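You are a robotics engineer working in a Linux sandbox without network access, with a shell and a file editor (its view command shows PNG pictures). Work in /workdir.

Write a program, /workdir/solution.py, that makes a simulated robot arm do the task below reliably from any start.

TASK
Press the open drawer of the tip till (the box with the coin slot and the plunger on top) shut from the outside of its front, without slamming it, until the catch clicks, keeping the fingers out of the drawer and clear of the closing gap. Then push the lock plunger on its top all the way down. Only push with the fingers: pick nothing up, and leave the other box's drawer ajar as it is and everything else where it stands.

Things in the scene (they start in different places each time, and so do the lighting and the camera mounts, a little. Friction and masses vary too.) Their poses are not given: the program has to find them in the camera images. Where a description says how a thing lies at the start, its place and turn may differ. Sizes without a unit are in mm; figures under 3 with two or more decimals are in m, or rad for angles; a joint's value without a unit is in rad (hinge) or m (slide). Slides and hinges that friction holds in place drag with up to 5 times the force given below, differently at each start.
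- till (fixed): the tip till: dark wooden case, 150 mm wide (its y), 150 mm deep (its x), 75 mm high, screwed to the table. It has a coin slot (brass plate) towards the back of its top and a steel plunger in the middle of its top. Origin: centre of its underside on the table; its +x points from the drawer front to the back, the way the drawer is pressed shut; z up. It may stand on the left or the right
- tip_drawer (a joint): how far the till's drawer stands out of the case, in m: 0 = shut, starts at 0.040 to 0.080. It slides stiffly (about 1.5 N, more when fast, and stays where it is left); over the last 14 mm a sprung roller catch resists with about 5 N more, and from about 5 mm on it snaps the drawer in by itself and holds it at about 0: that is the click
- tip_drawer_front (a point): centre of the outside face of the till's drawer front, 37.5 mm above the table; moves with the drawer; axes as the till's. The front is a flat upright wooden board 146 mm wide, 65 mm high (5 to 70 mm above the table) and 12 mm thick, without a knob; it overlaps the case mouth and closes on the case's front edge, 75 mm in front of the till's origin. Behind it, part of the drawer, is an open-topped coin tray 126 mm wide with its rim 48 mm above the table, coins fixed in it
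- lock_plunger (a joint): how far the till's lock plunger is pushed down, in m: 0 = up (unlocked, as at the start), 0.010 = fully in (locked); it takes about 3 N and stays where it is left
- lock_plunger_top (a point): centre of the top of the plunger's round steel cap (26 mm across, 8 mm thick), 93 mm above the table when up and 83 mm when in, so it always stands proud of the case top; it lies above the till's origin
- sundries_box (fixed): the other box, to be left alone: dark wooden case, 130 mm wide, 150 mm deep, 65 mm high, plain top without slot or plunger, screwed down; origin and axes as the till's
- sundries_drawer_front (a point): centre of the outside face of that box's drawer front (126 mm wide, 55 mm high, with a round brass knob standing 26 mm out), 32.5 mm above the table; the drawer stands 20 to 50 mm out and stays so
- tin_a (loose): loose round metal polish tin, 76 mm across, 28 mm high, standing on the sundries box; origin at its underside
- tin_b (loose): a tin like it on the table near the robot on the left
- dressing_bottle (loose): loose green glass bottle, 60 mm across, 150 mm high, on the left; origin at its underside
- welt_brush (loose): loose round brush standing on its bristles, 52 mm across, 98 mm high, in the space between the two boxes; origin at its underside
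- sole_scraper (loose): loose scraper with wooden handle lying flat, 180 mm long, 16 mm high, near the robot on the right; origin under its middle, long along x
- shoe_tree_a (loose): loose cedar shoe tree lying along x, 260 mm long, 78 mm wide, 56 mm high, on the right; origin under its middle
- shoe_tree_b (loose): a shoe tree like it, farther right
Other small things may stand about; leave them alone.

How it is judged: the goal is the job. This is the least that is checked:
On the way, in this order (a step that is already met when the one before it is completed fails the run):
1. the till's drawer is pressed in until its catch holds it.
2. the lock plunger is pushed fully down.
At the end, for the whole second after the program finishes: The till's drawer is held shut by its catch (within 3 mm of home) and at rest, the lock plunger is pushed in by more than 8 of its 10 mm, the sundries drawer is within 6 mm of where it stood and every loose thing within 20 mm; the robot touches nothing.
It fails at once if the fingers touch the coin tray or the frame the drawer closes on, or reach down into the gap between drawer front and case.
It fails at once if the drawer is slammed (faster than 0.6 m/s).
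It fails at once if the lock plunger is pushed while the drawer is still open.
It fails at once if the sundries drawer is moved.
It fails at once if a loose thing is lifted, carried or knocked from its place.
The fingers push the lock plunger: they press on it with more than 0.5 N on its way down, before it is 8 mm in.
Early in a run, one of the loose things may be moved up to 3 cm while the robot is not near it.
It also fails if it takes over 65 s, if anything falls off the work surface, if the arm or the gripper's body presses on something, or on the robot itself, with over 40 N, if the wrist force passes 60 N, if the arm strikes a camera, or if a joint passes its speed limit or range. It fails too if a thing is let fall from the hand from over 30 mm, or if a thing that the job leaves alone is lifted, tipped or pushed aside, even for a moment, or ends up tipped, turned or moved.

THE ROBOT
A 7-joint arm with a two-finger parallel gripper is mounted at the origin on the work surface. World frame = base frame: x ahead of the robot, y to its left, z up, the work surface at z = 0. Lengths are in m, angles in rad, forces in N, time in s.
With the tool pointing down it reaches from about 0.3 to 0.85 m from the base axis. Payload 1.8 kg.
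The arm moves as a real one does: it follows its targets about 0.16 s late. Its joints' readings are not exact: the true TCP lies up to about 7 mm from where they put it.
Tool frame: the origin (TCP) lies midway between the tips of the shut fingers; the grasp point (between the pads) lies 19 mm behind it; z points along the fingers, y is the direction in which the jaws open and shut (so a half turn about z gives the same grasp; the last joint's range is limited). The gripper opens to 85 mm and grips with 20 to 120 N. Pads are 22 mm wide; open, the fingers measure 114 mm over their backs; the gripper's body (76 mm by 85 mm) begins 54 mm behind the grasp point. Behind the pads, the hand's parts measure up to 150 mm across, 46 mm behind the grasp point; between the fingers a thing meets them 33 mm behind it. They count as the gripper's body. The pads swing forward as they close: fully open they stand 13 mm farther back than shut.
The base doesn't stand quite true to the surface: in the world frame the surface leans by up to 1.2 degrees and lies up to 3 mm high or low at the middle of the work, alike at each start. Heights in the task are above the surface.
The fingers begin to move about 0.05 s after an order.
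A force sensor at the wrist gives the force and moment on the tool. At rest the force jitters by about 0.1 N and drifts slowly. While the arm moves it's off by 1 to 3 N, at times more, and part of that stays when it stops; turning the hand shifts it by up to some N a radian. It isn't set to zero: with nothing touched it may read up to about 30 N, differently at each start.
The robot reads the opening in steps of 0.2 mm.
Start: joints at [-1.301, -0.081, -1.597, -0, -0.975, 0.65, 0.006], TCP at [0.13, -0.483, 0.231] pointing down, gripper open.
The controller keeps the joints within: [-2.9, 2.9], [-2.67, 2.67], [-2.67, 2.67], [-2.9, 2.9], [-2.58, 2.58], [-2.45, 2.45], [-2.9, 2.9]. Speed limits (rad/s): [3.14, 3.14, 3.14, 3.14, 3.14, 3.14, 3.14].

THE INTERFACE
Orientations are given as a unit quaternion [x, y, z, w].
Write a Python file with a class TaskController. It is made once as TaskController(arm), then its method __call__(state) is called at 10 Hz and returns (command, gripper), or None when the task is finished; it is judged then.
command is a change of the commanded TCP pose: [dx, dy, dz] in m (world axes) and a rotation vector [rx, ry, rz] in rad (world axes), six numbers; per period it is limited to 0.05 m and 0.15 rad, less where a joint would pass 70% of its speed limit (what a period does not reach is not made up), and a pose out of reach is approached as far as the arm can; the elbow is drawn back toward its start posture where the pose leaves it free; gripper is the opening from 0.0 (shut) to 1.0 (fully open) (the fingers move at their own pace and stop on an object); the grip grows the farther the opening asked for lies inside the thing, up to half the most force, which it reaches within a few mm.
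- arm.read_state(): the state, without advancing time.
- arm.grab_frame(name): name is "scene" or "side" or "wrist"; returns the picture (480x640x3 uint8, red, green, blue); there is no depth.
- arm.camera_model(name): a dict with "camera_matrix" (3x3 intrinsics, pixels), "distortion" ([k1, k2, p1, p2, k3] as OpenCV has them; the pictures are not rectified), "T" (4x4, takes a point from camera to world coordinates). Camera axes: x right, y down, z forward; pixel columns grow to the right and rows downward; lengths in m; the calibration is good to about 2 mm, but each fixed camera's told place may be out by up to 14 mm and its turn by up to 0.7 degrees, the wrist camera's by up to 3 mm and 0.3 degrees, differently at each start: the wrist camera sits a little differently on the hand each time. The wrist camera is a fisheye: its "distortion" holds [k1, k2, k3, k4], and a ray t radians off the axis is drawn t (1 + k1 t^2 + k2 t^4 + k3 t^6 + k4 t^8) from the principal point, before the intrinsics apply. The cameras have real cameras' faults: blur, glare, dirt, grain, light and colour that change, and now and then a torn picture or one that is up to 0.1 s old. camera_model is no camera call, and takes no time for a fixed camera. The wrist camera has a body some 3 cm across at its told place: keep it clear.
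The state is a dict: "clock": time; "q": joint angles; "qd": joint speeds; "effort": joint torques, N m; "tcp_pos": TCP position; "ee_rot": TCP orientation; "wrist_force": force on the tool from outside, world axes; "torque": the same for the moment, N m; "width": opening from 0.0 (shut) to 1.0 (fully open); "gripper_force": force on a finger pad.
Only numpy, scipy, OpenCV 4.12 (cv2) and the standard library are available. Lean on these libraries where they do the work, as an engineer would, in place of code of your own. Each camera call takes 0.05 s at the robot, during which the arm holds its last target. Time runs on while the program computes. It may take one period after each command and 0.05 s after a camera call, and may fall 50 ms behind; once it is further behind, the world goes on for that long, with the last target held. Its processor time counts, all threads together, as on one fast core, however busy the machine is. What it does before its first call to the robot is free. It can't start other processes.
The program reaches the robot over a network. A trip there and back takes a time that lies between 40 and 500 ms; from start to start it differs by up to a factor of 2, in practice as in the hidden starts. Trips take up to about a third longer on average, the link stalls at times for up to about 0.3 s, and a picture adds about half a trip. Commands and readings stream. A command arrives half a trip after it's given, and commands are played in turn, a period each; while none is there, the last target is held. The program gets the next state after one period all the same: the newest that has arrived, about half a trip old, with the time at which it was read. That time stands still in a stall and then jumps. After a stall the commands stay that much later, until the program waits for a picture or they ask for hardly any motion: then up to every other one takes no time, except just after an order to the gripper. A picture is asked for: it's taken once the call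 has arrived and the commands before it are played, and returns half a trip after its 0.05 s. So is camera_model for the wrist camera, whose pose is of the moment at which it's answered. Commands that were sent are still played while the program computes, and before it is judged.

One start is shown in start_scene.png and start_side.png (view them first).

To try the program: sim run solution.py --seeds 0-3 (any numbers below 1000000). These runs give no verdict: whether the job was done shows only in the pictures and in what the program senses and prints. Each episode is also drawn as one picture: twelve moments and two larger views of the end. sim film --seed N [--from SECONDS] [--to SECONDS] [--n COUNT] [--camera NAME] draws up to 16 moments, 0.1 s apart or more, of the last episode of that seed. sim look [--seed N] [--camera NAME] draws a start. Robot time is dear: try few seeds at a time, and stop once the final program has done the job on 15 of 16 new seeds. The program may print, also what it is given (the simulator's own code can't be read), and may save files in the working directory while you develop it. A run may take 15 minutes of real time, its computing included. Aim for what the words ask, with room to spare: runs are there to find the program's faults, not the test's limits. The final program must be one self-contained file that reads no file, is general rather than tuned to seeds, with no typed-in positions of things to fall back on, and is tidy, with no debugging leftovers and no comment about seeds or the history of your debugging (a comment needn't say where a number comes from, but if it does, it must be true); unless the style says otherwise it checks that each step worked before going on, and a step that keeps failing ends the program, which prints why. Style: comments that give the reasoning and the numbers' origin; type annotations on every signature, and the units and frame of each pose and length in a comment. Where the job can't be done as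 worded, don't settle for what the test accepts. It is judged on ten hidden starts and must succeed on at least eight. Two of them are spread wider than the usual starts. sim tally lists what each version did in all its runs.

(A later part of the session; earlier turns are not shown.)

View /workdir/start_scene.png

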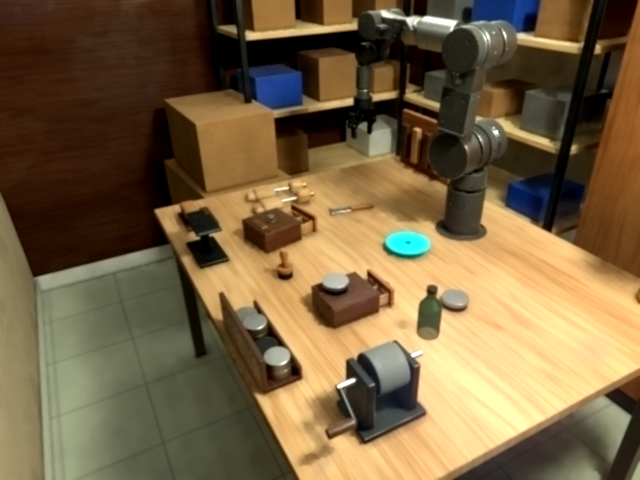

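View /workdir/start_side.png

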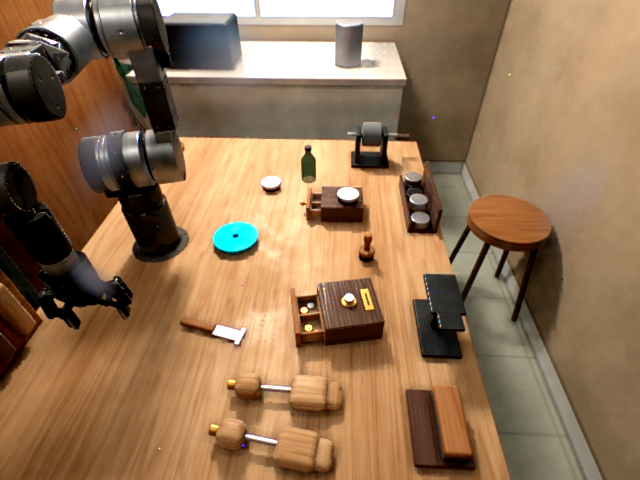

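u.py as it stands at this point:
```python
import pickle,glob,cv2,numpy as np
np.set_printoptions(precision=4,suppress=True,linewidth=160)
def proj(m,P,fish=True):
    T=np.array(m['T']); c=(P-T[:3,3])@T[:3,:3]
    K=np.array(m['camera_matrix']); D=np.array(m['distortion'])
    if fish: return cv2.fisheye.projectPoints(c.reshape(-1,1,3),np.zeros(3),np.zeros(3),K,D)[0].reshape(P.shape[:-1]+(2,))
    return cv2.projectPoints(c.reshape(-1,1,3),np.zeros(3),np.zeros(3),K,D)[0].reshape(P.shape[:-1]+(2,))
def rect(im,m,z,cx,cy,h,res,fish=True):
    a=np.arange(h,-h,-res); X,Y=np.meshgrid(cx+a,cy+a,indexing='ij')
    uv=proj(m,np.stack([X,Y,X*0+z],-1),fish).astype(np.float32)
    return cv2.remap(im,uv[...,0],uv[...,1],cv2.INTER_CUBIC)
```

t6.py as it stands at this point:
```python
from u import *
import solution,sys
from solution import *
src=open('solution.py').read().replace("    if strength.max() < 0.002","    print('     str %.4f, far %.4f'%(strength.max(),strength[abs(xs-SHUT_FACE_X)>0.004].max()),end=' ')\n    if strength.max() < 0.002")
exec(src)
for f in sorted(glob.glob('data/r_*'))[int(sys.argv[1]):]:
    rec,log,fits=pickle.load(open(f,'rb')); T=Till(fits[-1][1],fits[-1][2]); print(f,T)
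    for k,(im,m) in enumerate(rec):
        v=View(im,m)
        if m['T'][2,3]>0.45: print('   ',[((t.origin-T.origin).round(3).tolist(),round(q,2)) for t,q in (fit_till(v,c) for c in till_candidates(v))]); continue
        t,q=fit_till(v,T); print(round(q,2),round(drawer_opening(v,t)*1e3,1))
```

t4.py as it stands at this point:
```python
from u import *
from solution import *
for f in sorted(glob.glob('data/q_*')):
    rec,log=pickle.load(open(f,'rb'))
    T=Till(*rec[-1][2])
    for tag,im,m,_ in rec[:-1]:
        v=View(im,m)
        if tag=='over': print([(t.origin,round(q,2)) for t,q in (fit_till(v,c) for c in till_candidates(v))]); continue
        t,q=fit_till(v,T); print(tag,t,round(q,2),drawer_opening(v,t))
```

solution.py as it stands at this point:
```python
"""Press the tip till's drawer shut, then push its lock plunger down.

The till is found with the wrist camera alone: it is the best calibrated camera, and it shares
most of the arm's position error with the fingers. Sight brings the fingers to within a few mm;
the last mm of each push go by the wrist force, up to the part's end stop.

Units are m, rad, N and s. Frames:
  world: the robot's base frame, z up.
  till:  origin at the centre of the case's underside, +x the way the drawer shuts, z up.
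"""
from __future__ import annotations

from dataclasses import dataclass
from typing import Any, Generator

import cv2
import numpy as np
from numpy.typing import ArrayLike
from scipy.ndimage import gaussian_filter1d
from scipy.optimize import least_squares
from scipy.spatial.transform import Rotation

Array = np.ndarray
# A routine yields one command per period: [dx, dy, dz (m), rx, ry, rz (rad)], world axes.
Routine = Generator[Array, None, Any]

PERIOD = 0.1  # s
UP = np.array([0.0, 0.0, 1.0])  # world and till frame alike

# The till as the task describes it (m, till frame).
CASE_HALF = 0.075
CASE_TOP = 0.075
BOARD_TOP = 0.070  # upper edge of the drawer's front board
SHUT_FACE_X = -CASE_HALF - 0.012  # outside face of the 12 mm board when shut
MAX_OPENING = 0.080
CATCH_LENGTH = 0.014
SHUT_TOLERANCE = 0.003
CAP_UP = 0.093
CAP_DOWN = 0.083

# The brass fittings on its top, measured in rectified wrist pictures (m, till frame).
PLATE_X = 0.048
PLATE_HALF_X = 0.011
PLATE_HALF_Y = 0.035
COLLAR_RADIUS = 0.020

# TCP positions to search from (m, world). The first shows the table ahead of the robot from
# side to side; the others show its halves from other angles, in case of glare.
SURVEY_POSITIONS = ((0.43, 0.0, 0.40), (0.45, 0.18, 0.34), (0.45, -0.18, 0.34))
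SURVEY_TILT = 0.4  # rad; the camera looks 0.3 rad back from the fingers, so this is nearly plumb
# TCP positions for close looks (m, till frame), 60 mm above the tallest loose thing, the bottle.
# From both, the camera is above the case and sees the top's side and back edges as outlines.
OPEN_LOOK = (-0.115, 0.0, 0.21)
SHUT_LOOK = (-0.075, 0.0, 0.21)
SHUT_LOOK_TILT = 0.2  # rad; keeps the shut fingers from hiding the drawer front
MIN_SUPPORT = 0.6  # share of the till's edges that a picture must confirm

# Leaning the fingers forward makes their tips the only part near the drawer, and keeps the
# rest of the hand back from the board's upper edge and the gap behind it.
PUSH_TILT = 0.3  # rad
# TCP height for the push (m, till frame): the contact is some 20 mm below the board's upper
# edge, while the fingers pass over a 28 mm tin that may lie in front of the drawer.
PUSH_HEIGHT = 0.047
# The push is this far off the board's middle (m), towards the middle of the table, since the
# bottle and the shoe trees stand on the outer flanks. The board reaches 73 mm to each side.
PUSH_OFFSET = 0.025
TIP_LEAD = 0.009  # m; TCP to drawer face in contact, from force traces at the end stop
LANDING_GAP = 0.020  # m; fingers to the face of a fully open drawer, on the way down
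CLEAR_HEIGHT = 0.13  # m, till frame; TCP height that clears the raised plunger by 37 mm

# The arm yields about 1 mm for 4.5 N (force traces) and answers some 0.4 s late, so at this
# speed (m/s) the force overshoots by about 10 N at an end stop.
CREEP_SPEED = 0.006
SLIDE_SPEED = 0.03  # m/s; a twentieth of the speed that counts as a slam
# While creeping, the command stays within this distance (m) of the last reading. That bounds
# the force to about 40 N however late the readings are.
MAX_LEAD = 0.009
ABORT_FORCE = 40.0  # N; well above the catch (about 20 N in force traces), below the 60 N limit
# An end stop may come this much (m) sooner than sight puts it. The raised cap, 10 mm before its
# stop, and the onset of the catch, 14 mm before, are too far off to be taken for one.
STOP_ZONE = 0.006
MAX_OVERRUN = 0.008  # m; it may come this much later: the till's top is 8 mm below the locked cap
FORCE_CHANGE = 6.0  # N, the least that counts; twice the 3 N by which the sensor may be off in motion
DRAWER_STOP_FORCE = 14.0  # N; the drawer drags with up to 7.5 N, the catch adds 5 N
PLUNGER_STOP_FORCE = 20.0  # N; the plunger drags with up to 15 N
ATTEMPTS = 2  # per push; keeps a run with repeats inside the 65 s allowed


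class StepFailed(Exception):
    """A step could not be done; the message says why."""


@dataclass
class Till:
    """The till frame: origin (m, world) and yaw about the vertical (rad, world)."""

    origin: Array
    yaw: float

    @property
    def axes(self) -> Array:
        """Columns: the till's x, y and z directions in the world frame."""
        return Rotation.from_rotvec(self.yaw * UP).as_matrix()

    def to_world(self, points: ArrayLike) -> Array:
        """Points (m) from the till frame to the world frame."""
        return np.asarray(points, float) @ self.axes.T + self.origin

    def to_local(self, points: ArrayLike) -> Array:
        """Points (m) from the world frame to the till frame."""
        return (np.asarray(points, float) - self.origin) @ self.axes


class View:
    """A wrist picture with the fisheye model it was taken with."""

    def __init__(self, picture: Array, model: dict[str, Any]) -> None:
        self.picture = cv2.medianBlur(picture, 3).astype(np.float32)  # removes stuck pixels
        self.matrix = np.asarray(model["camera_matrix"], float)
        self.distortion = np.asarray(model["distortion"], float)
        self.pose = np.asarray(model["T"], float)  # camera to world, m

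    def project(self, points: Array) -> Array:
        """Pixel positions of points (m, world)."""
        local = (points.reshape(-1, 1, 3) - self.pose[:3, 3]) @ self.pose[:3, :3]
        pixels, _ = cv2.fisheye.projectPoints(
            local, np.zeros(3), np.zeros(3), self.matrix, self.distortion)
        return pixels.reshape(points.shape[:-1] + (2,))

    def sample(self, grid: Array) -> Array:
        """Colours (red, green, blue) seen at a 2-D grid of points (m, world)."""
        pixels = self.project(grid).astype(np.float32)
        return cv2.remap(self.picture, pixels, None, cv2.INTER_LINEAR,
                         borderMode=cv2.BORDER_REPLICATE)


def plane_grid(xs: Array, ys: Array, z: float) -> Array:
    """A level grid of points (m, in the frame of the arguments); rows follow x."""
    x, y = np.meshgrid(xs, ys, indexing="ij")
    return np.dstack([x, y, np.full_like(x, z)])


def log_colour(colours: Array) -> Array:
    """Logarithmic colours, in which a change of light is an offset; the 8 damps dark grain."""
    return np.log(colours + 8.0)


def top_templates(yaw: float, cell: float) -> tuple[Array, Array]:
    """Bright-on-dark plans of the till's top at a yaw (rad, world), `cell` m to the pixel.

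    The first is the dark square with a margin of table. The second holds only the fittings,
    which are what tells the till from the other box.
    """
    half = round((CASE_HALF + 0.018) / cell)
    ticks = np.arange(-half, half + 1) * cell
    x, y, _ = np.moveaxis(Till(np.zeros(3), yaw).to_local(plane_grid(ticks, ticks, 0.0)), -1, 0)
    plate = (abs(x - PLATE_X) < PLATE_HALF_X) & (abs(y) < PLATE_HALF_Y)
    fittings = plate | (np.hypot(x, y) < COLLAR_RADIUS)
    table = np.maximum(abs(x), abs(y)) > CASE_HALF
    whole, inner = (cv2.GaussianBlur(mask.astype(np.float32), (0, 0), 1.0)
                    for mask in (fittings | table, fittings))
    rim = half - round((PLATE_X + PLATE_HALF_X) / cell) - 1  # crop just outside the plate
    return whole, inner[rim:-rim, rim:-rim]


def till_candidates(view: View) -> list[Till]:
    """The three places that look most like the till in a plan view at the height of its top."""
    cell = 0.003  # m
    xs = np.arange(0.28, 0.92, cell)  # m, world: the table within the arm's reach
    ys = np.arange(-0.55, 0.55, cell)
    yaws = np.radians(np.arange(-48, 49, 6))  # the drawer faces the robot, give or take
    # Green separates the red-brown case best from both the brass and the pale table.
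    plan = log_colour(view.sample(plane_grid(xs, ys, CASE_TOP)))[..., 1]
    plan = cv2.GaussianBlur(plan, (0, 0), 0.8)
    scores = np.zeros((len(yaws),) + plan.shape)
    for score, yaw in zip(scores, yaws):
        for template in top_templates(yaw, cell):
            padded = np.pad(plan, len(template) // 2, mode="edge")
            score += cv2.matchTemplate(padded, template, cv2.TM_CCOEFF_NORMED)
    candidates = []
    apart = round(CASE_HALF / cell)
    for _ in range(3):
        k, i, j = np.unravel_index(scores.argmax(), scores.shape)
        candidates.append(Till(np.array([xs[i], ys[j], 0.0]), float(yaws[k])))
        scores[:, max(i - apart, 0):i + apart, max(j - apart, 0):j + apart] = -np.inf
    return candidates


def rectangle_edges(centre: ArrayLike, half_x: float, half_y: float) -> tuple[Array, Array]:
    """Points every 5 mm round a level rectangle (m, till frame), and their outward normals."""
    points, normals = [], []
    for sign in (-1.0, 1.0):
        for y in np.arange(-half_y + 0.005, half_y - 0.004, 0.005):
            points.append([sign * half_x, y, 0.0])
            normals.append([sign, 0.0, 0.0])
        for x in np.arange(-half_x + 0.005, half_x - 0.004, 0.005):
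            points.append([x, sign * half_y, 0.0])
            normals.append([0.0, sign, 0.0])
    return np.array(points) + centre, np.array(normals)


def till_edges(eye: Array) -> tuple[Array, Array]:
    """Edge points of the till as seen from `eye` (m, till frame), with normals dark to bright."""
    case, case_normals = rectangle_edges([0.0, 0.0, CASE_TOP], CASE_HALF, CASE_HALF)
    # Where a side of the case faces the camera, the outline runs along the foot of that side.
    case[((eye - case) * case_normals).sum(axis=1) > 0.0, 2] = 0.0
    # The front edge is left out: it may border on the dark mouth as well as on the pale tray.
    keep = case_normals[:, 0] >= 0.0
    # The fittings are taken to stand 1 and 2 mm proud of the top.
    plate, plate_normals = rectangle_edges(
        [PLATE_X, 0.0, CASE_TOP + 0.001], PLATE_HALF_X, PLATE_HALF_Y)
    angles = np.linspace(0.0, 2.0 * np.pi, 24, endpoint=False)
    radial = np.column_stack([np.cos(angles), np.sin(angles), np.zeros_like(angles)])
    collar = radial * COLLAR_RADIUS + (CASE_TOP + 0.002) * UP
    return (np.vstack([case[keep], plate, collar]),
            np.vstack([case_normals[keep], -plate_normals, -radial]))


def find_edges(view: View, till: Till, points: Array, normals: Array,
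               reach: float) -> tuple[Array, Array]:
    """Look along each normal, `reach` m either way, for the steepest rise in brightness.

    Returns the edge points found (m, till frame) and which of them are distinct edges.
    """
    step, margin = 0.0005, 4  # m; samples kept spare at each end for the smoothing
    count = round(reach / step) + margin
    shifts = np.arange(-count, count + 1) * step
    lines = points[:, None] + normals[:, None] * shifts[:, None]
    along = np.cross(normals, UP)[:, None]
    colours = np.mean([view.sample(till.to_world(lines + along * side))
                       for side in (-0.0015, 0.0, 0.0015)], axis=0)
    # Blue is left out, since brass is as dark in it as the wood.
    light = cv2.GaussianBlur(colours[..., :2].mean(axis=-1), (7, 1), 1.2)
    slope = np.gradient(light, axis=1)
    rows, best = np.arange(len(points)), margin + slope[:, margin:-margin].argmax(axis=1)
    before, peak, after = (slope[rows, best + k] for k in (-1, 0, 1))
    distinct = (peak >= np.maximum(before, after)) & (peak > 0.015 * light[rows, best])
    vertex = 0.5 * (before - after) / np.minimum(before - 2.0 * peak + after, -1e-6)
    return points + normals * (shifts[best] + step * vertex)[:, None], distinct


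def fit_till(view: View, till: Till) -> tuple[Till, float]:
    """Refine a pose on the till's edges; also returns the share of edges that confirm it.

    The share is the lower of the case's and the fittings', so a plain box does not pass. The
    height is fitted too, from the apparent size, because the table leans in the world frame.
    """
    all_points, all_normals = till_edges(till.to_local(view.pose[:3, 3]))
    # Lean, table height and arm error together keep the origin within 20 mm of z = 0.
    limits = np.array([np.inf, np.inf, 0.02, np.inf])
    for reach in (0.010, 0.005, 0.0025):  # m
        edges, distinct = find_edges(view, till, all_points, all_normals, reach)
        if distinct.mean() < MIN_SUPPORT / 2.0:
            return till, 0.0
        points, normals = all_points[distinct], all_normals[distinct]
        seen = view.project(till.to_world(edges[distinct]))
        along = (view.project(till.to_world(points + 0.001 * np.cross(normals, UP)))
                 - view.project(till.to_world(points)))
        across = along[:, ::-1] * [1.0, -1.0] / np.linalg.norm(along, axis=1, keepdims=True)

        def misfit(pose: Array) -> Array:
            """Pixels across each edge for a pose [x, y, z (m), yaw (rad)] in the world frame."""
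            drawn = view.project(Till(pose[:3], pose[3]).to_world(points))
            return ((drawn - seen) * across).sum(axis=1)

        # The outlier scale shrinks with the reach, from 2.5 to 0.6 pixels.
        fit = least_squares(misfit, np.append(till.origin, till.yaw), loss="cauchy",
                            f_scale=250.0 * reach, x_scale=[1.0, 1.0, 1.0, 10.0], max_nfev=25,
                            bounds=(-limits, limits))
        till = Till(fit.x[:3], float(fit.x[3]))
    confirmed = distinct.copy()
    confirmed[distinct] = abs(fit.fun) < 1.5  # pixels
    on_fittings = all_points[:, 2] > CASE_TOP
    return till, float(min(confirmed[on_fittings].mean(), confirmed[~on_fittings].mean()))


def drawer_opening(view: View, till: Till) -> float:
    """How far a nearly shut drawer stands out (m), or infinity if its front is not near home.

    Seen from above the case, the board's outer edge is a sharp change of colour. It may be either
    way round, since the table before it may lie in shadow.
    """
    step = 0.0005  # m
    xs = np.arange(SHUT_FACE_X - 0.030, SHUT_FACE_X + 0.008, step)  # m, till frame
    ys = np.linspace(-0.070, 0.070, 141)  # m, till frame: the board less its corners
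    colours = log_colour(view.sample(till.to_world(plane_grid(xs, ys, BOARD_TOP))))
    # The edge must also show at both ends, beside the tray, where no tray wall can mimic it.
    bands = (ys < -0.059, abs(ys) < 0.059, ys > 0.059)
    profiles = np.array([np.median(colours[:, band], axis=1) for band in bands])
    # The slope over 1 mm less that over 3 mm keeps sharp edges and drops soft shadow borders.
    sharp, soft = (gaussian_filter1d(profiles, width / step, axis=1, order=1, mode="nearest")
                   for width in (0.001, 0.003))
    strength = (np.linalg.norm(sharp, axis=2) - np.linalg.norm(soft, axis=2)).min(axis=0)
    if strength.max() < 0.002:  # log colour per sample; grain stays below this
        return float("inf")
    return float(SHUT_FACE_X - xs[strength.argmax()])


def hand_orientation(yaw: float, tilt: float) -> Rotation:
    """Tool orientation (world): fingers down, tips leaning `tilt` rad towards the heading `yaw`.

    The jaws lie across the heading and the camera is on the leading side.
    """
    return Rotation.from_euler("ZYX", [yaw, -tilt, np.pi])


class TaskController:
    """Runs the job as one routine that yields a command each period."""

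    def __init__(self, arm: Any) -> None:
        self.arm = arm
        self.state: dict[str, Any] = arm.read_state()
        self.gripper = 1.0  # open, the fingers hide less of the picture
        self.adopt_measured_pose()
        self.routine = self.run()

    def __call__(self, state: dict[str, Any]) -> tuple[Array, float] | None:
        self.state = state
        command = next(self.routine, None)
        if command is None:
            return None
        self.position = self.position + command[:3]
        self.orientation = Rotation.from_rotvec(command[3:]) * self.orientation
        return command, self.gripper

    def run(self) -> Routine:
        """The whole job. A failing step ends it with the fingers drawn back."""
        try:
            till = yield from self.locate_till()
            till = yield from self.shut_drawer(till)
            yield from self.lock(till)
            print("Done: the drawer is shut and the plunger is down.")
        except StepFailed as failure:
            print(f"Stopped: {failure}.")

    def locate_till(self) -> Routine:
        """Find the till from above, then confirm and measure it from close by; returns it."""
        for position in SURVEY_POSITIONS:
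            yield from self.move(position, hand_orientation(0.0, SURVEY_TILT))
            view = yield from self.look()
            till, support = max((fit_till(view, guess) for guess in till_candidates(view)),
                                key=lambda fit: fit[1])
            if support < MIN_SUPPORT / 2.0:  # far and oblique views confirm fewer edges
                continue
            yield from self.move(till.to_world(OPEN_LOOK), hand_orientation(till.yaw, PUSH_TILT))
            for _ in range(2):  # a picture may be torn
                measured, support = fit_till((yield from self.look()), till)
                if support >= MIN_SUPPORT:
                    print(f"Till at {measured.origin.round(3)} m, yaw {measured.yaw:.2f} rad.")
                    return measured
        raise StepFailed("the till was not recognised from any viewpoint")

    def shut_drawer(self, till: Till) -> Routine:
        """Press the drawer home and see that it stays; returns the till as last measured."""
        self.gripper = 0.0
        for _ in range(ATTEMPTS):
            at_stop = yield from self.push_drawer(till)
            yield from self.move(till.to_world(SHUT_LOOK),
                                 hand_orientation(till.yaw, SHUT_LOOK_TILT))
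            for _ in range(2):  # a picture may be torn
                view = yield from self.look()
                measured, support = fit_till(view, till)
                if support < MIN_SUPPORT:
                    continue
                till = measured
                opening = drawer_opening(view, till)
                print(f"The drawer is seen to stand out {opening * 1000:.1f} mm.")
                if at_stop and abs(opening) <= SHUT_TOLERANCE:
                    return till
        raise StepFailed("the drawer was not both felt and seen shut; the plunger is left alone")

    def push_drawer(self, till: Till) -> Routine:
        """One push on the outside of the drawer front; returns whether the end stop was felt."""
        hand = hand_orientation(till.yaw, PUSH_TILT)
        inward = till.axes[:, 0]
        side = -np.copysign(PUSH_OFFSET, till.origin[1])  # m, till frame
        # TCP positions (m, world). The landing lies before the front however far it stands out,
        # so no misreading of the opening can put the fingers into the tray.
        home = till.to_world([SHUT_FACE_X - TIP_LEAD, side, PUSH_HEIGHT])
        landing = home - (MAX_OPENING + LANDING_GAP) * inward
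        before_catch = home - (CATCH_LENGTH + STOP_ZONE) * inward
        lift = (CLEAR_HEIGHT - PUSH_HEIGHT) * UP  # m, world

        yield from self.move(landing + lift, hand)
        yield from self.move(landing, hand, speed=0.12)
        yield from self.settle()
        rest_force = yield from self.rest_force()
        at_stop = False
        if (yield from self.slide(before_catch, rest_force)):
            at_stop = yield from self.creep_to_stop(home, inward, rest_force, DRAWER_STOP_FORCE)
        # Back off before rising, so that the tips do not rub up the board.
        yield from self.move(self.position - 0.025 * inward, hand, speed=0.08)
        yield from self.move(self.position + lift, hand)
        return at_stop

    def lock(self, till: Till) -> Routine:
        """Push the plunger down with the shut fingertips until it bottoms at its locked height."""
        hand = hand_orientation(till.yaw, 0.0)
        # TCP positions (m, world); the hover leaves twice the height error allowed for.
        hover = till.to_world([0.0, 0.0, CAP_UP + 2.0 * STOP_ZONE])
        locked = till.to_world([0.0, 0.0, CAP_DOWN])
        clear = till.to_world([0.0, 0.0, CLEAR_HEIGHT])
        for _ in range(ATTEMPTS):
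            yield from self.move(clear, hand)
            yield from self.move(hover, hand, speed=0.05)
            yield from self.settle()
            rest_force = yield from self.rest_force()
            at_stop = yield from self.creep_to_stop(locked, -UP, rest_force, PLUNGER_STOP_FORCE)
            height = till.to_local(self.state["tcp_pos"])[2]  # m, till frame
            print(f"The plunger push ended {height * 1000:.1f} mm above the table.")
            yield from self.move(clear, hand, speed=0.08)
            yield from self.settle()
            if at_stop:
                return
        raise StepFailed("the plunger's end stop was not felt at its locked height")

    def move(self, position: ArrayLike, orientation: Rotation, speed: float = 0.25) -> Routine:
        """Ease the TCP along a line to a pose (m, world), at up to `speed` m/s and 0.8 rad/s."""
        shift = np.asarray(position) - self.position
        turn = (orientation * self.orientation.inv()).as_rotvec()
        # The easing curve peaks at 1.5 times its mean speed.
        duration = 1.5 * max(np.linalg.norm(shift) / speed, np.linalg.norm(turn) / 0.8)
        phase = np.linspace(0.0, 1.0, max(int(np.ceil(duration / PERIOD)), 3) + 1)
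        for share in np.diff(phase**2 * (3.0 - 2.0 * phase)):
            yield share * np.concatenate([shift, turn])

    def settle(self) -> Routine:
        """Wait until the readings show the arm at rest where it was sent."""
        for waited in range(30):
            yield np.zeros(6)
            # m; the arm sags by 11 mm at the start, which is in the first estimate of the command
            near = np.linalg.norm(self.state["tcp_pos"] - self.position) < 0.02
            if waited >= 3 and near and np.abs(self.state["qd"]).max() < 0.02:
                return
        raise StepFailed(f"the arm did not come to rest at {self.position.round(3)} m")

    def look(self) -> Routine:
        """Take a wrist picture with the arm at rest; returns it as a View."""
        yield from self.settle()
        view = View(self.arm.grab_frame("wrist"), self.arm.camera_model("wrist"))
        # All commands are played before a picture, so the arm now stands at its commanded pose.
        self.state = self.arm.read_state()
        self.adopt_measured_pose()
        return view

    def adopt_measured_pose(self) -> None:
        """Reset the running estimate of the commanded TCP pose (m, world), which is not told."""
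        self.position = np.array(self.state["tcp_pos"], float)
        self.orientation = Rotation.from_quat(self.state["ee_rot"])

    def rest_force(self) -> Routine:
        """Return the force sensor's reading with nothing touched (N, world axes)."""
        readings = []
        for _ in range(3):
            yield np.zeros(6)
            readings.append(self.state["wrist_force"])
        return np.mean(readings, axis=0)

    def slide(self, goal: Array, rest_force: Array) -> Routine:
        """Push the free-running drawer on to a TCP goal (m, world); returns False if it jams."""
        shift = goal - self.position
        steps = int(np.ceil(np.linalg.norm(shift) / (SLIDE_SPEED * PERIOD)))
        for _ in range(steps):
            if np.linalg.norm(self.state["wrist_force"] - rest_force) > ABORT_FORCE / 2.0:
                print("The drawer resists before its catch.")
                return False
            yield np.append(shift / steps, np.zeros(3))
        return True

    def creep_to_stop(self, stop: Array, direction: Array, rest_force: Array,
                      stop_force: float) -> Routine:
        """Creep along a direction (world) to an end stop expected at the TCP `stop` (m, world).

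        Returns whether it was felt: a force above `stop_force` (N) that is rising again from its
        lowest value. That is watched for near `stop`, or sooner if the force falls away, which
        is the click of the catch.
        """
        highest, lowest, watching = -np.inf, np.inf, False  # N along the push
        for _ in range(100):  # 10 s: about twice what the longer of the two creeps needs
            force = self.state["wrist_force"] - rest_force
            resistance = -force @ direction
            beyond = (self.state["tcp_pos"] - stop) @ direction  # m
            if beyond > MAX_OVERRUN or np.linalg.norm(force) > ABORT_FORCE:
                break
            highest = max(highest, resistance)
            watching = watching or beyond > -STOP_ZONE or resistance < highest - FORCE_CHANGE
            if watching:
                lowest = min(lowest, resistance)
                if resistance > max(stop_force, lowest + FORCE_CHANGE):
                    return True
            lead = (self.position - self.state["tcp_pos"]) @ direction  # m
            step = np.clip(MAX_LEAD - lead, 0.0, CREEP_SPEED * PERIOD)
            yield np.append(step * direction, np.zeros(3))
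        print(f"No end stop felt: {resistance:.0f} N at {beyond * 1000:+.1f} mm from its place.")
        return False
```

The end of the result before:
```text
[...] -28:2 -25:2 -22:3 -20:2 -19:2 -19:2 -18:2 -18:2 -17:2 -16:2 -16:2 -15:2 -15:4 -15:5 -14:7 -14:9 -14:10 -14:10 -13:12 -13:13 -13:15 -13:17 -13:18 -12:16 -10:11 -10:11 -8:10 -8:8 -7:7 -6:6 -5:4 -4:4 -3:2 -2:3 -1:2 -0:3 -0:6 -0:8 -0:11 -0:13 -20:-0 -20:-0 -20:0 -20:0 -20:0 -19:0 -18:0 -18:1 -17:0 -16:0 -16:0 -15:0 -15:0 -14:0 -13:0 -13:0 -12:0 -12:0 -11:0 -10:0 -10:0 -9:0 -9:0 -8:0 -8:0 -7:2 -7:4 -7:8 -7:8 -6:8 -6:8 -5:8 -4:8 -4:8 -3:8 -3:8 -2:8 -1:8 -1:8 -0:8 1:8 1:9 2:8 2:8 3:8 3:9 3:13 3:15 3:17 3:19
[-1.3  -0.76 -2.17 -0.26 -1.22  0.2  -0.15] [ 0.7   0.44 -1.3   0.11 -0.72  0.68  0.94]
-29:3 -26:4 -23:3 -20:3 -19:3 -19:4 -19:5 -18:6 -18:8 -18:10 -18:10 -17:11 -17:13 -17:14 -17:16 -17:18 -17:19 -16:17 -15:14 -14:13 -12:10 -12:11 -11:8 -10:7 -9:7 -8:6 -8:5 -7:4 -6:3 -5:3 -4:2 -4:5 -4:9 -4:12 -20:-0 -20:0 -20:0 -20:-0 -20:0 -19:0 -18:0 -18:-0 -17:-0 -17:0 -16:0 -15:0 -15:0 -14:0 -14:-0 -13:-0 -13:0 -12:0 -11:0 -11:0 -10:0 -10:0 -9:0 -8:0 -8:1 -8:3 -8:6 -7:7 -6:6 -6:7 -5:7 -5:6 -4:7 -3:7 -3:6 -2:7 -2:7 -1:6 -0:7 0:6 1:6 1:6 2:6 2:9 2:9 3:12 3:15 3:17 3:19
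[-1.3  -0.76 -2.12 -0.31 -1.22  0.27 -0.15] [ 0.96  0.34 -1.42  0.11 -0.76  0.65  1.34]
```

```bash
cd /workdir; cat > t7.py <<'E'
from u import *
from solution import *
D=[]
for f in sorted(glob.glob('data/r_*')):
    rec,log,fits=pickle.load(open(f,'rb')); D.append((View(*rec[0]),Till(fits[-1][1],fits[-1][2]),View(*rec[-1])))
for f in sorted(glob.glob('data/q_*')):
    rec,log=pickle.load(open(f,'rb')); D.append((View(*rec[0][1:3]),Till(*rec[-1][2]),View(*rec[3][1:3])))
cell=0.003; xs=np.arange(0.28,0.92,cell); ys=np.arange(-.55,.55,cell); yaws=np.radians(np.arange(-48,49,6))
O=[];O2=[]
for v,T,vs in D:
    c=cv2.GaussianBlur(log_colour(v.sample(plane_grid(xs,ys,CASE_TOP))),(0,0),0.8)
    g=plane_grid(xs,ys,0); near=np.linalg.norm(g[...,:2]-T.origin[:2],axis=2)<0.009; far=np.linalg.norm(g[...,:2]-T.origin[:2],axis=2)>0.02
    def S(ch,k): return np.array([cv2.matchTemplate(np.pad(ch,len(t)//2,mode='edge'),t,cv2.TM_CCOEFF_NORMED) for t in (top_templates(y,cell)[k] for y in yaws)])
    G=np.ascontiguousarray(c[...,1]); Y=c[...,1]-c[...,2]; H=G-cv2.GaussianBlur(G,(0,0),5)
    a,b,y,h,h0=S(G,0),S(G,1),S(Y,1),S(H,1),S(H,0)
    print(' | '.join('%s %.2f %.2f'%(n,s[:,near].max(),s[:,far].max()) for n,s in dict(w=a,i=b,y=y,h=h,h0=h0,ab=a+b,aby=a+b+y,hy=h+y,ahy=a+h+y).items()))
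    O.append(v.sample(T.to_world(plane_grid(np.arange(.12,-.18,-.001),np.arange(.15,-.15,-.001),.075)))[:300,:300])
    O2.append(vs.sample(T.to_world(plane_grid(np.arange(-.05,-.125,-.00025),np.arange(.075,-.075,-.0005),.07)))[:300,:300])
cv2.imwrite('m.png',np.clip(1.4*np.vstack([np.hstack(O),np.hstack(O2)])[...,::-1],0,255).astype(np.uint8))
E
python3 t7.py
```

View /workdir/m.png

```text
w 0.62 0.62 | i 0.77 0.53 | y 0.70 0.64 | h 0.69 0.51 | h0 0.44 0.46 | ab 1.37 1.01 | aby 2.05 1.54 | hy 1.37 0.93 | ahy 1.98 1.45
w 0.32 0.63 | i 0.72 0.62 | y 0.64 0.66 | h 0.58 0.50 | h0 0.17 0.41 | ab 1.01 1.06 | aby 1.61 1.27 | hy 1.15 1.04 | ahy 1.44 1.30
w 0.21 0.61 | i 0.84 0.54 | y 0.17 0.58 | h 0.70 0.47 | h0 0.22 0.39 | ab 1.03 1.11 | aby 1.04 1.16 | hy 0.70 0.99 | ahy 0.88 1.16
w 0.50 0.60 | i 0.79 0.62 | y 0.67 0.56 | h 0.62 0.59 | h0 0.36 0.42 | ab 1.29 1.08 | aby 1.94 1.33 | hy 1.25 1.10 | ahy 1.75 1.34
w 0.53 0.63 | i 0.83 0.65 | y 0.71 0.65 | h 0.72 0.48 | h0 0.45 0.45 | ab 1.36 1.10 | aby 2.07 1.39 | hy 1.42 1.06 | ahy 1.95 1.36
w 0.89 0.57 | i 0.85 0.53 | y 0.76 0.66 | h 0.72 0.47 | h0 0.64 0.48 | ab 1.73 0.87 | aby 2.49 1.39 | hy 1.47 1.06 | ahy 2.36 1.28
```

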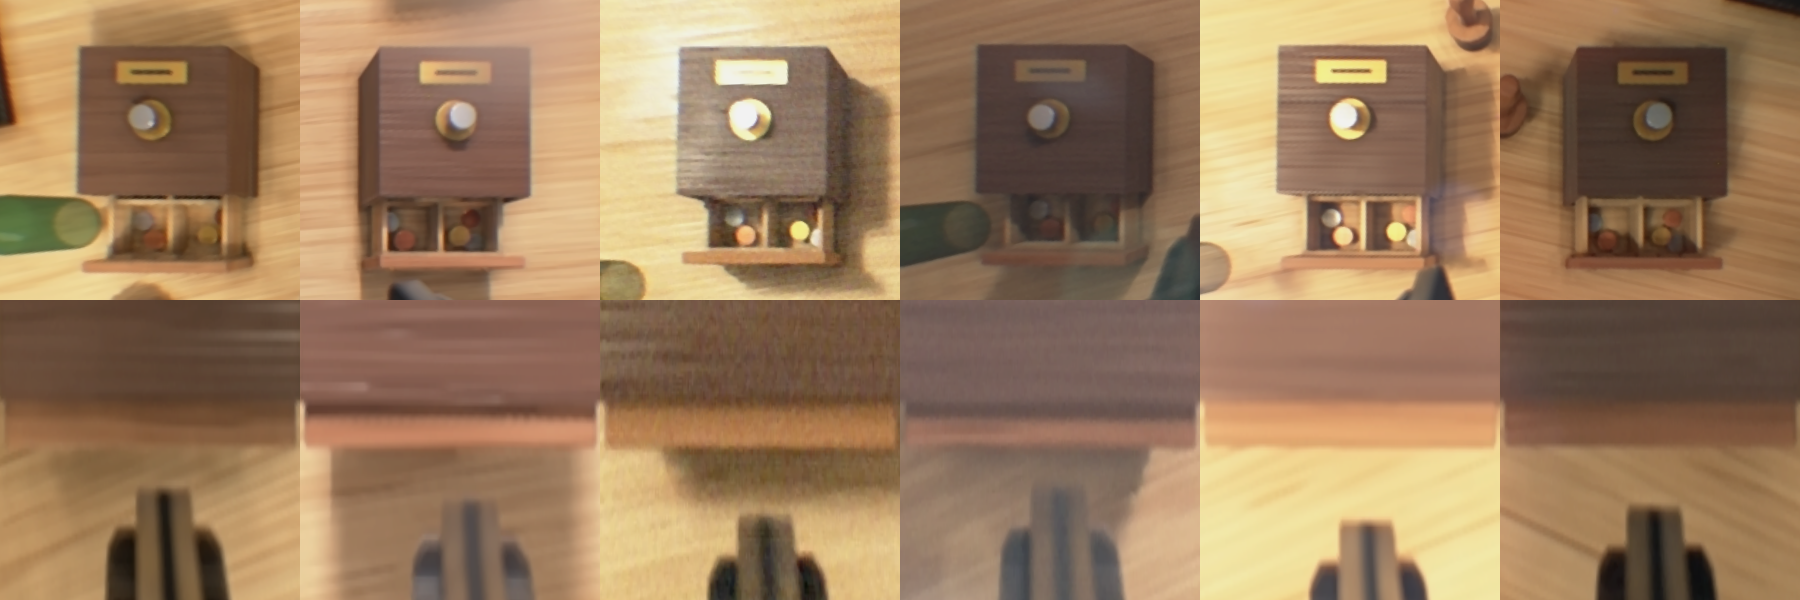

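```bash
cd /workdir; python3 - <<'E'
s=open('solution.py').read()
def rep(a,b):
    global s
    assert s.count(a)==1,a
    s=s.replace(a,b)
def between(a,b,new):
    global s
    i=s.index(a); j=s.index(b,i); s=s[:i]+new+s[j:]
between("def top_templates","def till_candidates",'''def top_template(yaw: float, cell: float) -> Array:
    """A plan of the till's bright fittings on its dark top, at a yaw (rad, world).

    A pixel is `cell` m. The plan ends just outside the plate: the fittings are what tells the
    till from the other box, while side faces and shadows change the look of its outline.
    """
    half = round((PLATE_X + PLATE_HALF_X) / cell) + 1
    ticks = np.arange(-half, half + 1) * cell
    x, y, _ = np.moveaxis(Till(np.zeros(3), yaw).to_local(plane_grid(ticks, ticks, 0.0)), -1, 0)
    plate = (abs(x - PLATE_X) < PLATE_HALF_X) & (abs(y) < PLATE_HALF_Y)
    fittings = plate | (np.hypot(x, y) < COLLAR_RADIUS)
    return cv2.GaussianBlur(fittings.astype(np.float32), (0, 0), 1.0)


''')
rep("The three places that","The five places that")
rep("from both the brass and the pale table.","from the brass and the steel.")
between("    scores = np.zeros((len","        k, i, j =",'''    templates = [top_template(yaw, cell) for yaw in yaws]
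    padded = np.pad(plan, len(templates[0]) // 2, mode="edge")
    scores = np.array([cv2.matchTemplate(padded, template, cv2.TM_CCOEFF_NORMED)
                       for template in templates])
    candidates = []
    apart = round(COLLAR_RADIUS / cell)
    for _ in range(5):
''')
between("    if strength.max() < 0.002","def hand_orientation",'''    peaks, _ = find_peaks(strength, height=0.002)  # log colour per sample: a step of about 2 %
    # An edge behind the shut face is not the board's but the case's shadow lying on it.
    peaks = peaks[xs[peaks] <= SHUT_FACE_X + SHUT_TOLERANCE]
    if peaks.size == 0:
        return float("inf")
    return float(SHUT_FACE_X - xs[peaks[strength[peaks].argmax()]])


''')
rep("from scipy.spatial","from scipy.signal import find_peaks\nfrom scipy.spatial")
rep("if at_stop and abs(opening) <= SHUT_TOLERANCE:","if at_stop and opening <= SHUT_TOLERANCE:")
open('solution.py','w').write(s)
E
sed -i "s/^src=.*/src=open('solution.py').read().replace('    if peaks.size == 0','    print(\"    \",[(round((SHUT_FACE_X-xs[p])*1e3,1),round(float(strength[p]),3)) for p in peaks.tolist()],end=\" \")\\\\n    if peaks.size == 0')/" t6.py; python3 t6.py 0 | sed 's/np.float64//g'; python3 t4.py | grep -v -e above -e near -e end
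```

```text
data/r_1799225964.94_6042.pkl Till(origin=array([ 0.5919,  0.2968, -0.0024]), yaw=-0.22162289036818159)
    [([0.0, -0.0, -0.003], 0.98), ([-0.036, 0.098, 0.002], 0.0), ([0.139, 0.252, 0.002], 0.0), ([0.252, -0.55, 0.002], 0.0), ([0.186, -0.781, 0.002], 0.0)]
     [((27.0), 0.004), ((25.5), 0.01), ((20.0), 0.007), ((13.0), 0.013), ((2.0), 0.014), ((-0.0), 0.002), ((-1.5), 0.012)] 0.98 2.0
     [((27.0), 0.015), ((21.0), 0.003), ((18.5), 0.008), ((16.0), 0.006), ((13.5), 0.002), ((11.5), 0.004), ((7.5), 0.005), ((-0.0), 0.005), ((-2.0), 0.002)] 0.99 27.0
data/r_1799226006.04_6769.pkl Till(origin=array([ 0.5746, -0.2527, -0.0034]), yaw=-0.10120411550448398)
    [([-0.001, -0.005, -0.0], 1.0), ([0.275, 0.444, 0.003], 0.0), ([0.242, 0.222, 0.003], 0.0), ([0.296, 0.441, 0.003], 0.0), ([0.155, 0.801, 0.003], 0.0)]
    [([-0.262, 0.288, 0.003], 0.0), ([0.257, 0.501, 0.003], 0.0), ([0.08, 0.456, 0.003], 0.0), ([-0.205, 0.15, 0.003], 0.0), ([-0.259, 0.309, 0.003], 0.0)]
    [([-0.002, -0.001, 0.0], 1.0), ([-0.255, -0.063, 0.02], 0.0), ([0.269, 0.432, 0.003], 0.0), ([0.245, 0.111, 0.003], 0.0), ([0.221, 0.114, 0.003], 0.0)]
     [((25.5), 0.005), ((20.0), 0.003), ((17.5), 0.005), ((16.0), 0.006), ((6.5), 0.003)] 0.93 16.0
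     [((28.5), 0.007), ((26.5), 0.002), ((20.5), 0.003), ((7.5), 0.003), ((0.5), 0.021), ((-1.5), 0.007)] 0.98 0.5
data/r_1799226006.99_6772.pkl Till(origin=array([ 0.612 ,  0.2195, -0.0004]), yaw=-0.12793429096078285)
    [([-0.004, -0.005, 0.006], 0.61), ([-0.033, -0.495, -0.02], 0.21), ([0.274, -0.272, 0.0], 0.0), ([0.088, 0.312, -0.012], 0.0), ([-0.034, -0.011, -0.02], 0.0)]
     [((28.0), 0.002), ((26.5), 0.004), ((19.5), 0.007), ((16.0), 0.003), ((13.5), 0.005), ((-0.0), 0.006)] 0.92 19.5
     [((27.0), 0.005), ((12.0), 0.004), ((10.0), 0.006), ((-0.5), 0.051)] 0.98 -0.5
     [((27.5), 0.003), ((12.0), 0.004), ((10.0), 0.011), ((-0.0), 0.049)] 0.97 -0.0
data/r_1799226008.44_6768.pkl Till(origin=array([ 0.5511,  0.2688, -0.    ]), yaw=-0.2504243337300086)
    [([0.002, 0.0, -0.002], 0.96), ([0.299, -0.078, 0.0], 0.0), ([0.035, -0.438, 0.0], 0.0), ([0.032, -0.462, 0.0], 0.0), ([-0.034, -0.3, 0.0], 0.0)]
     [((25.5), 0.006), ((10.5), 0.004), ((3.0), 0.004), ((-1.5), 0.002)] 0.94 25.5
     [((5.5), 0.002), ((-0.5), 0.02)] 0.94 -0.5
[(array([0.5709, 0.1627, 0.0067]), 0.61), (array([0.8258, 0.1793, 0.02  ]), 0.0), (array([0.862, 0.194, 0.   ]), 0.0), (array([ 0.6327, -0.1383, -0.02  ]), 0.0), (array([0.301, 0.197, 0.   ]), 0.0)]
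close Till(origin=array([ 0.5749,  0.1688, -0.0015]), yaw=-0.21977607535197044) 0.94 0.005999999999999978
shut Till(origin=array([ 0.5747,  0.1688, -0.0018]), yaw=-0.2197156159448617) 0.93 -0.0005000000000000282
[(array([ 0.6149, -0.1409, -0.0031]), 0.99), (array([0.847, 0.197, 0.   ]), 0.0), (array([0.3469, 0.2368, 0.0188]), 0.0), (array([ 0.841, -0.262,  0.   ]), 0.0), (array([0.868, 0.2  , 0.   ]), 0.0)]
close Till(origin=array([ 0.6143, -0.1391, -0.0045]), yaw=0.21117698146607045) 0.96 0.004999999999999977
shut Till(origin=array([ 0.6155, -0.1389, -0.0027]), yaw=0.21197235702837153) 1.0 -2.7755575615628914e-17
```

```bash
cd /workdir; cat > t8.py <<'E'
from u import *
from solution import *
def m(v,t):
    ys=np.linspace(-.068,.068,137)
    c=log_colour(v.sample(t.to_world(plane_grid(np.linspace(-.085,-.079,7),ys,.07))))[...,1].mean(0)
    a,b=(gaussian_filter1d(c,w,mode='nearest') for w in (1.5,5))
    return np.abs(a-b).max().round(3), np.abs(a-b).std().round(3)
for f in sorted(glob.glob('data/r_*')):
    rec,log,fits=pickle.load(open(f,'rb'))
    print([m(View(*rec[k]),Till(o,y)) for k,o,y,q in fits if q>0.6 and rec[k][1]['T'][2,3]<0.45])
for f in sorted(glob.glob('data/q_*')):
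    rec,log=pickle.load(open(f,'rb')); T=Till(*rec[-1][2])
    print([m(View(*rec[k][1:3]),T) for k in (1,2,3)])
E
python3 t8.py | sed 's/np.float32//g'
```

```text
[((0.156), (0.031)), ((0.008), (0.002))]
[((0.173), (0.039)), ((0.008), (0.002))]
[((0.292), (0.065)), ((0.018), (0.004)), ((0.017), (0.004))]
[((0.081), (0.02)), ((0.006), (0.002))]
[((0.228), (0.058)), ((0.338), (0.066)), ((0.004), (0.001))]
[((0.201), (0.05)), ((0.465), (0.082)), ((0.009), (0.002))]
```

```bash
cd /workdir; python3 - <<'E'
s=open('solution.py').read()
def rep(a,b):
    global s
    assert s.count(a)==1,a
    s=s.replace(a,b)
def between(a,b,new):
    global s
    i=s.index(a); j=s.index(b,i); s=s[:i]+new+s[j:]
between("def drawer_opening","def hand_orientation",'''def tray_in_sight(view: View, till: Till) -> bool:
    """Whether the tray's side walls show where the top of the shut front board should be.

    The board is even from end to end, while the walls cross that strip as narrow stripes.
    """
    xs = np.linspace(SHUT_FACE_X + 0.002, CASE_FRONT_X - 0.004, 7)  # m, till frame
    ys = np.linspace(-0.068, 0.068, 137)  # m, till frame: 1 mm apart, short of the board's ends
    strip = log_colour(view.sample(till.to_world(plane_grid(xs, ys, BOARD_TOP))))
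    profile = strip[..., 1].mean(axis=0)
    # Smoothing over 1.5 mm drops the grain; taking off that over 5 mm drops shadows and glare.
    fine, coarse = (gaussian_filter1d(profile, width, mode="nearest") for width in (1.5, 5.0))
    stripes = abs(fine - coarse)
    # Both walls must show, so that a speck on the lens does not count. In wrist pictures the
    # shut board gave up to 0.02 and the tray more than 0.05.
    return bool(min(stripes[ys < -0.04].max(), stripes[ys > 0.04].max()) > 0.035)


''')
rep("from scipy.signal import find_peaks\n","")
rep("SHUT_TOLERANCE = 0.003\n","")
rep("SHUT_FACE_X = -CASE_HALF - 0.012","CASE_FRONT_X = -CASE_HALF\nSHUT_FACE_X = CASE_FRONT_X - 0.012")
between("            for _ in range(2):  # a picture may be torn\n                view","        raise StepFailed(\"the drawer",'''            view = yield from self.look()
            measured, support = fit_till(view, till)
            if support >= MIN_SUPPORT:  # the till is screwed down, so the earlier pose also holds
                till = measured
            if tray_in_sight(view, till):
                print("The tray is still in sight.")
            elif at_stop:
                print("The drawer is shut: its end stop was felt and the tray is out of sight.")
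                return till
''')
open('solution.py','w').write(s)
E
sed -i 's/return np.abs(a-b).max().round(3), .*/d=abs(a-b); return min(d[ys<-.04].max(),d[ys>.04].max()).round(3),tray_in_sight(v,t)/' t8.py; python3 t8.py | sed 's/np.float32//g'; sed -n 20,90p solution.py; awk 'length>100' solution.py
```

```text
[((0.116), True), ((0.006), False)]
[((0.12), True), ((0.003), False)]
[((0.209), True), ((0.01), False), ((0.009), False)]
[((0.062), True), ((0.005), False)]
[((0.203), True), ((0.234), True), ((0.003), False)]
[((0.196), True), ((0.185), True), ((0.006), False)]
from scipy.optimize import least_squares
from scipy.spatial.transform import Rotation

Array = np.ndarray
# A routine yields one command per period: [dx, dy, dz (m), rx, ry, rz (rad)], world axes.
Routine = Generator[Array, None, Any]

PERIOD = 0.1  # s
UP = np.array([0.0, 0.0, 1.0])  # world and till frame alike

# The till as the task describes it (m, till frame).
CASE_HALF = 0.075
CASE_TOP = 0.075
BOARD_TOP = 0.070  # upper edge of the drawer's front board
CASE_FRONT_X = -CASE_HALF
SHUT_FACE_X = CASE_FRONT_X - 0.012  # outside face of the 12 mm board when shut
MAX_OPENING = 0.080
CATCH_LENGTH = 0.014
CAP_UP = 0.093
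CAP_DOWN = 0.083

# The brass fittings on its top, measured in rectified wrist pictures (m, till frame).
PLATE_X = 0.048
PLATE_HALF_X = 0.011
PLATE_HALF_Y = 0.035
COLLAR_RADIUS = 0.020

# TCP positions to search from (m, world). The first shows the table ahead of the robot from
# side to side; the others show its halves from other angles, in case of glare.
SURVEY_POSITIONS = ((0.43, 0.0, 0.40), (0.45, 0.18, 0.34), (0.45, -0.18, 0.34))
SURVEY_TILT = 0.4  # rad; the camera looks 0.3 rad back from the fingers, so this is nearly plumb
# TCP positions for close looks (m, till frame), 60 mm above the tallest loose thing, the bottle.
# From both, the camera is above the case and sees the top's side and back edges as outlines.
OPEN_LOOK = (-0.115, 0.0, 0.21)
SHUT_LOOK = (-0.075, 0.0, 0.21)
SHUT_LOOK_TILT = 0.2  # rad; keeps the shut fingers from hiding the drawer front
MIN_SUPPORT = 0.6  # share of the till's edges that a picture must confirm

# Leaning the fingers forward makes their tips the only part near the drawer, and keeps the
# rest of the hand back from the board's upper edge and the gap behind it.
PUSH_TILT = 0.3  # rad
# TCP height for the push (m, till frame): the contact is some 20 mm below the board's upper
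# edge, while the fingers pass over a 28 mm tin that may lie in front of the drawer.
PUSH_HEIGHT = 0.047
# The push is this far off the board's middle (m), towards the middle of the table, since the
# bottle and the shoe trees stand on the outer flanks. The board reaches 73 mm to each side.
PUSH_OFFSET = 0.025
TIP_LEAD = 0.009  # m; TCP to drawer face in contact, from force traces at the end stop
LANDING_GAP = 0.020  # m; fingers to the face of a fully open drawer, on the way down
CLEAR_HEIGHT = 0.13  # m, till frame; TCP height that clears the raised plunger by 37 mm

# The arm yields about 1 mm for 4.5 N (force traces) and answers some 0.4 s late, so at this
# speed (m/s) the force overshoots by about 10 N at an end stop.
CREEP_SPEED = 0.006
SLIDE_SPEED = 0.03  # m/s; a twentieth of the speed that counts as a slam
# While creeping, the command stays within this distance (m) of the last reading. That bounds
# the force to about 40 N however late the readings are.
MAX_LEAD = 0.009
ABORT_FORCE = 40.0  # N; well above the catch (about 20 N in force traces), below the 60 N limit
# An end stop may come this much (m) sooner than sight puts it. The raised cap, 10 mm before its
# stop, and the onset of the catch, 14 mm before, are too far off to be taken for one.
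STOP_ZONE = 0.006
MAX_OVERRUN = 0.008  # m; it may come this much later: the till's top is 8 mm below the locked cap
FORCE_CHANGE = 6.0  # N, the least that counts; twice the 3 N by which the sensor may be off in motion
DRAWER_STOP_FORCE = 14.0  # N; the drawer drags with up to 7.5 N, the catch adds 5 N
PLUNGER_STOP_FORCE = 20.0  # N; the plunger drags with up to 15 N
ATTEMPTS = 2  # per push; keeps a run with repeats inside the 65 s allowed


class StepFailed(Exception):
    """A step could not be done; the message says why."""
FORCE_CHANGE = 6.0  # N, the least that counts; twice the 3 N by which the sensor may be off in motion
```

```bash
cd /workdir; python3 - <<'E'
s=open('solution.py').read()
def rep(a,b):
    global s
    assert s.count(a)==1,a
    s=s.replace(a,b)
rep("# N, the least that counts; twice the 3 N by which the sensor may be off in motion","# N, the least change that counts: twice the sensor's 3 N error in motion")
rep("The whole job. A failing step ends it with the fingers drawn back.","The whole job. A step that keeps failing ends it, and the reason is printed.")
rep('''lowest + FORCE_CHANGE):
                    return True''','''lowest + FORCE_CHANGE):
                    print(f"End stop felt {beyond * 1000:+.1f} mm from its expected place.")
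                    return True''')
rep('''            height = till.to_local(self.state["tcp_pos"])[2]  # m, till frame
            print(f"The plunger push ended {height * 1000:.1f} mm above the table.")
''','')
rep('''            # m; the arm sags by 11 mm at the start, which is in the first estimate of the command
''','''            # 20 mm: before the first picture the estimated command is off by the arm's initial sag.
''')
rep("initial sag.","first sag.")
rep("# Smoothing over 1.5 mm drops","# Smoothing over 1.5 mm drops")
rep("shut board gave up to 0.02 and the tray more than 0.05.","shut board gave about 0.01 and the tray 0.06 or more.")
open('solution.py','w').write(s)
E
awk 'length>100' solution.py; sim run solution.py --seeds 100-103
```

```text
seed 100: ran (29.89 s, 0.26 s of it while the program computed)
  peaks (forces smoothed over 0.04 s; joint_speed as a share of its limit): {'wrist_N': 26.15, 'joint_speed': 0.24}
  printed:
    Till at [ 0.686  0.166 -0.003] m, yaw -0.25 rad.
    End stop felt +2.2 mm from its expected place.
    The drawer is shut: its end stop was felt and the tray is out of sight.
    End stop felt +2.3 mm from its expected place.
    Done: the drawer is shut and the plunger is down.
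seed 101: ran (30.66 s, 0.15 s of it while the program computed)
  peaks (forces smoothed over 0.04 s; joint_speed as a share of its limit): {'wrist_N': 27.36, 'joint_speed': 0.27}
  printed:
    Till at [ 0.512 -0.219 -0.002] m, yaw 0.03 rad.
    End stop felt +3.8 mm from its expected place.
    The drawer is shut: its end stop was felt and the tray is out of sight.
    End stop felt +1.8 mm from its expected place.
    Done: the drawer is shut and the plunger is down.
seed 102: ran (28.89 s, 0.18 s of it while the program computed)
  peaks (forces smoothed over 0.04 s; joint_speed as a share of its limit): {'wrist_N': 25.51, 'joint_speed': 0.26}
  printed:
    Till at [ 0.579  0.208 -0.003] m, yaw -0.12 rad.
    End stop felt -1.5 mm from its expected place.
    The drawer is shut: its end stop was felt and the tray is out of sight.
    End stop felt +0.4 mm from its expected place.
    Done: the drawer is shut and the plunger is down.
seed 103: ran (30.77 s, 0.17 s of it while the program computed)
  peaks (forces smoothed over 0.04 s; joint_speed as a share of its limit): {'wrist_N': 27.93, 'joint_speed': 0.22}
  printed:
    Till at [ 0.607 -0.318 -0.007] m, yaw 0.16 rad.
    End stop felt +2.9 mm from its expected place.
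    The drawer is shut: its end stop was felt and the tray is out of sight.
    End stop felt -0.3 mm from its expected place.
    Done: the drawer is shut and the plunger is down.
seed 100 drawn, picture: /workdir/pics/film_11_100.png
seed 101 drawn, picture: /workdir/pics/film_11_101.png
seed 102 drawn, picture: /workdir/pics/film_11_102.png
seed 103 drawn, picture: /workdir/pics/film_11_103.png
4 run
```

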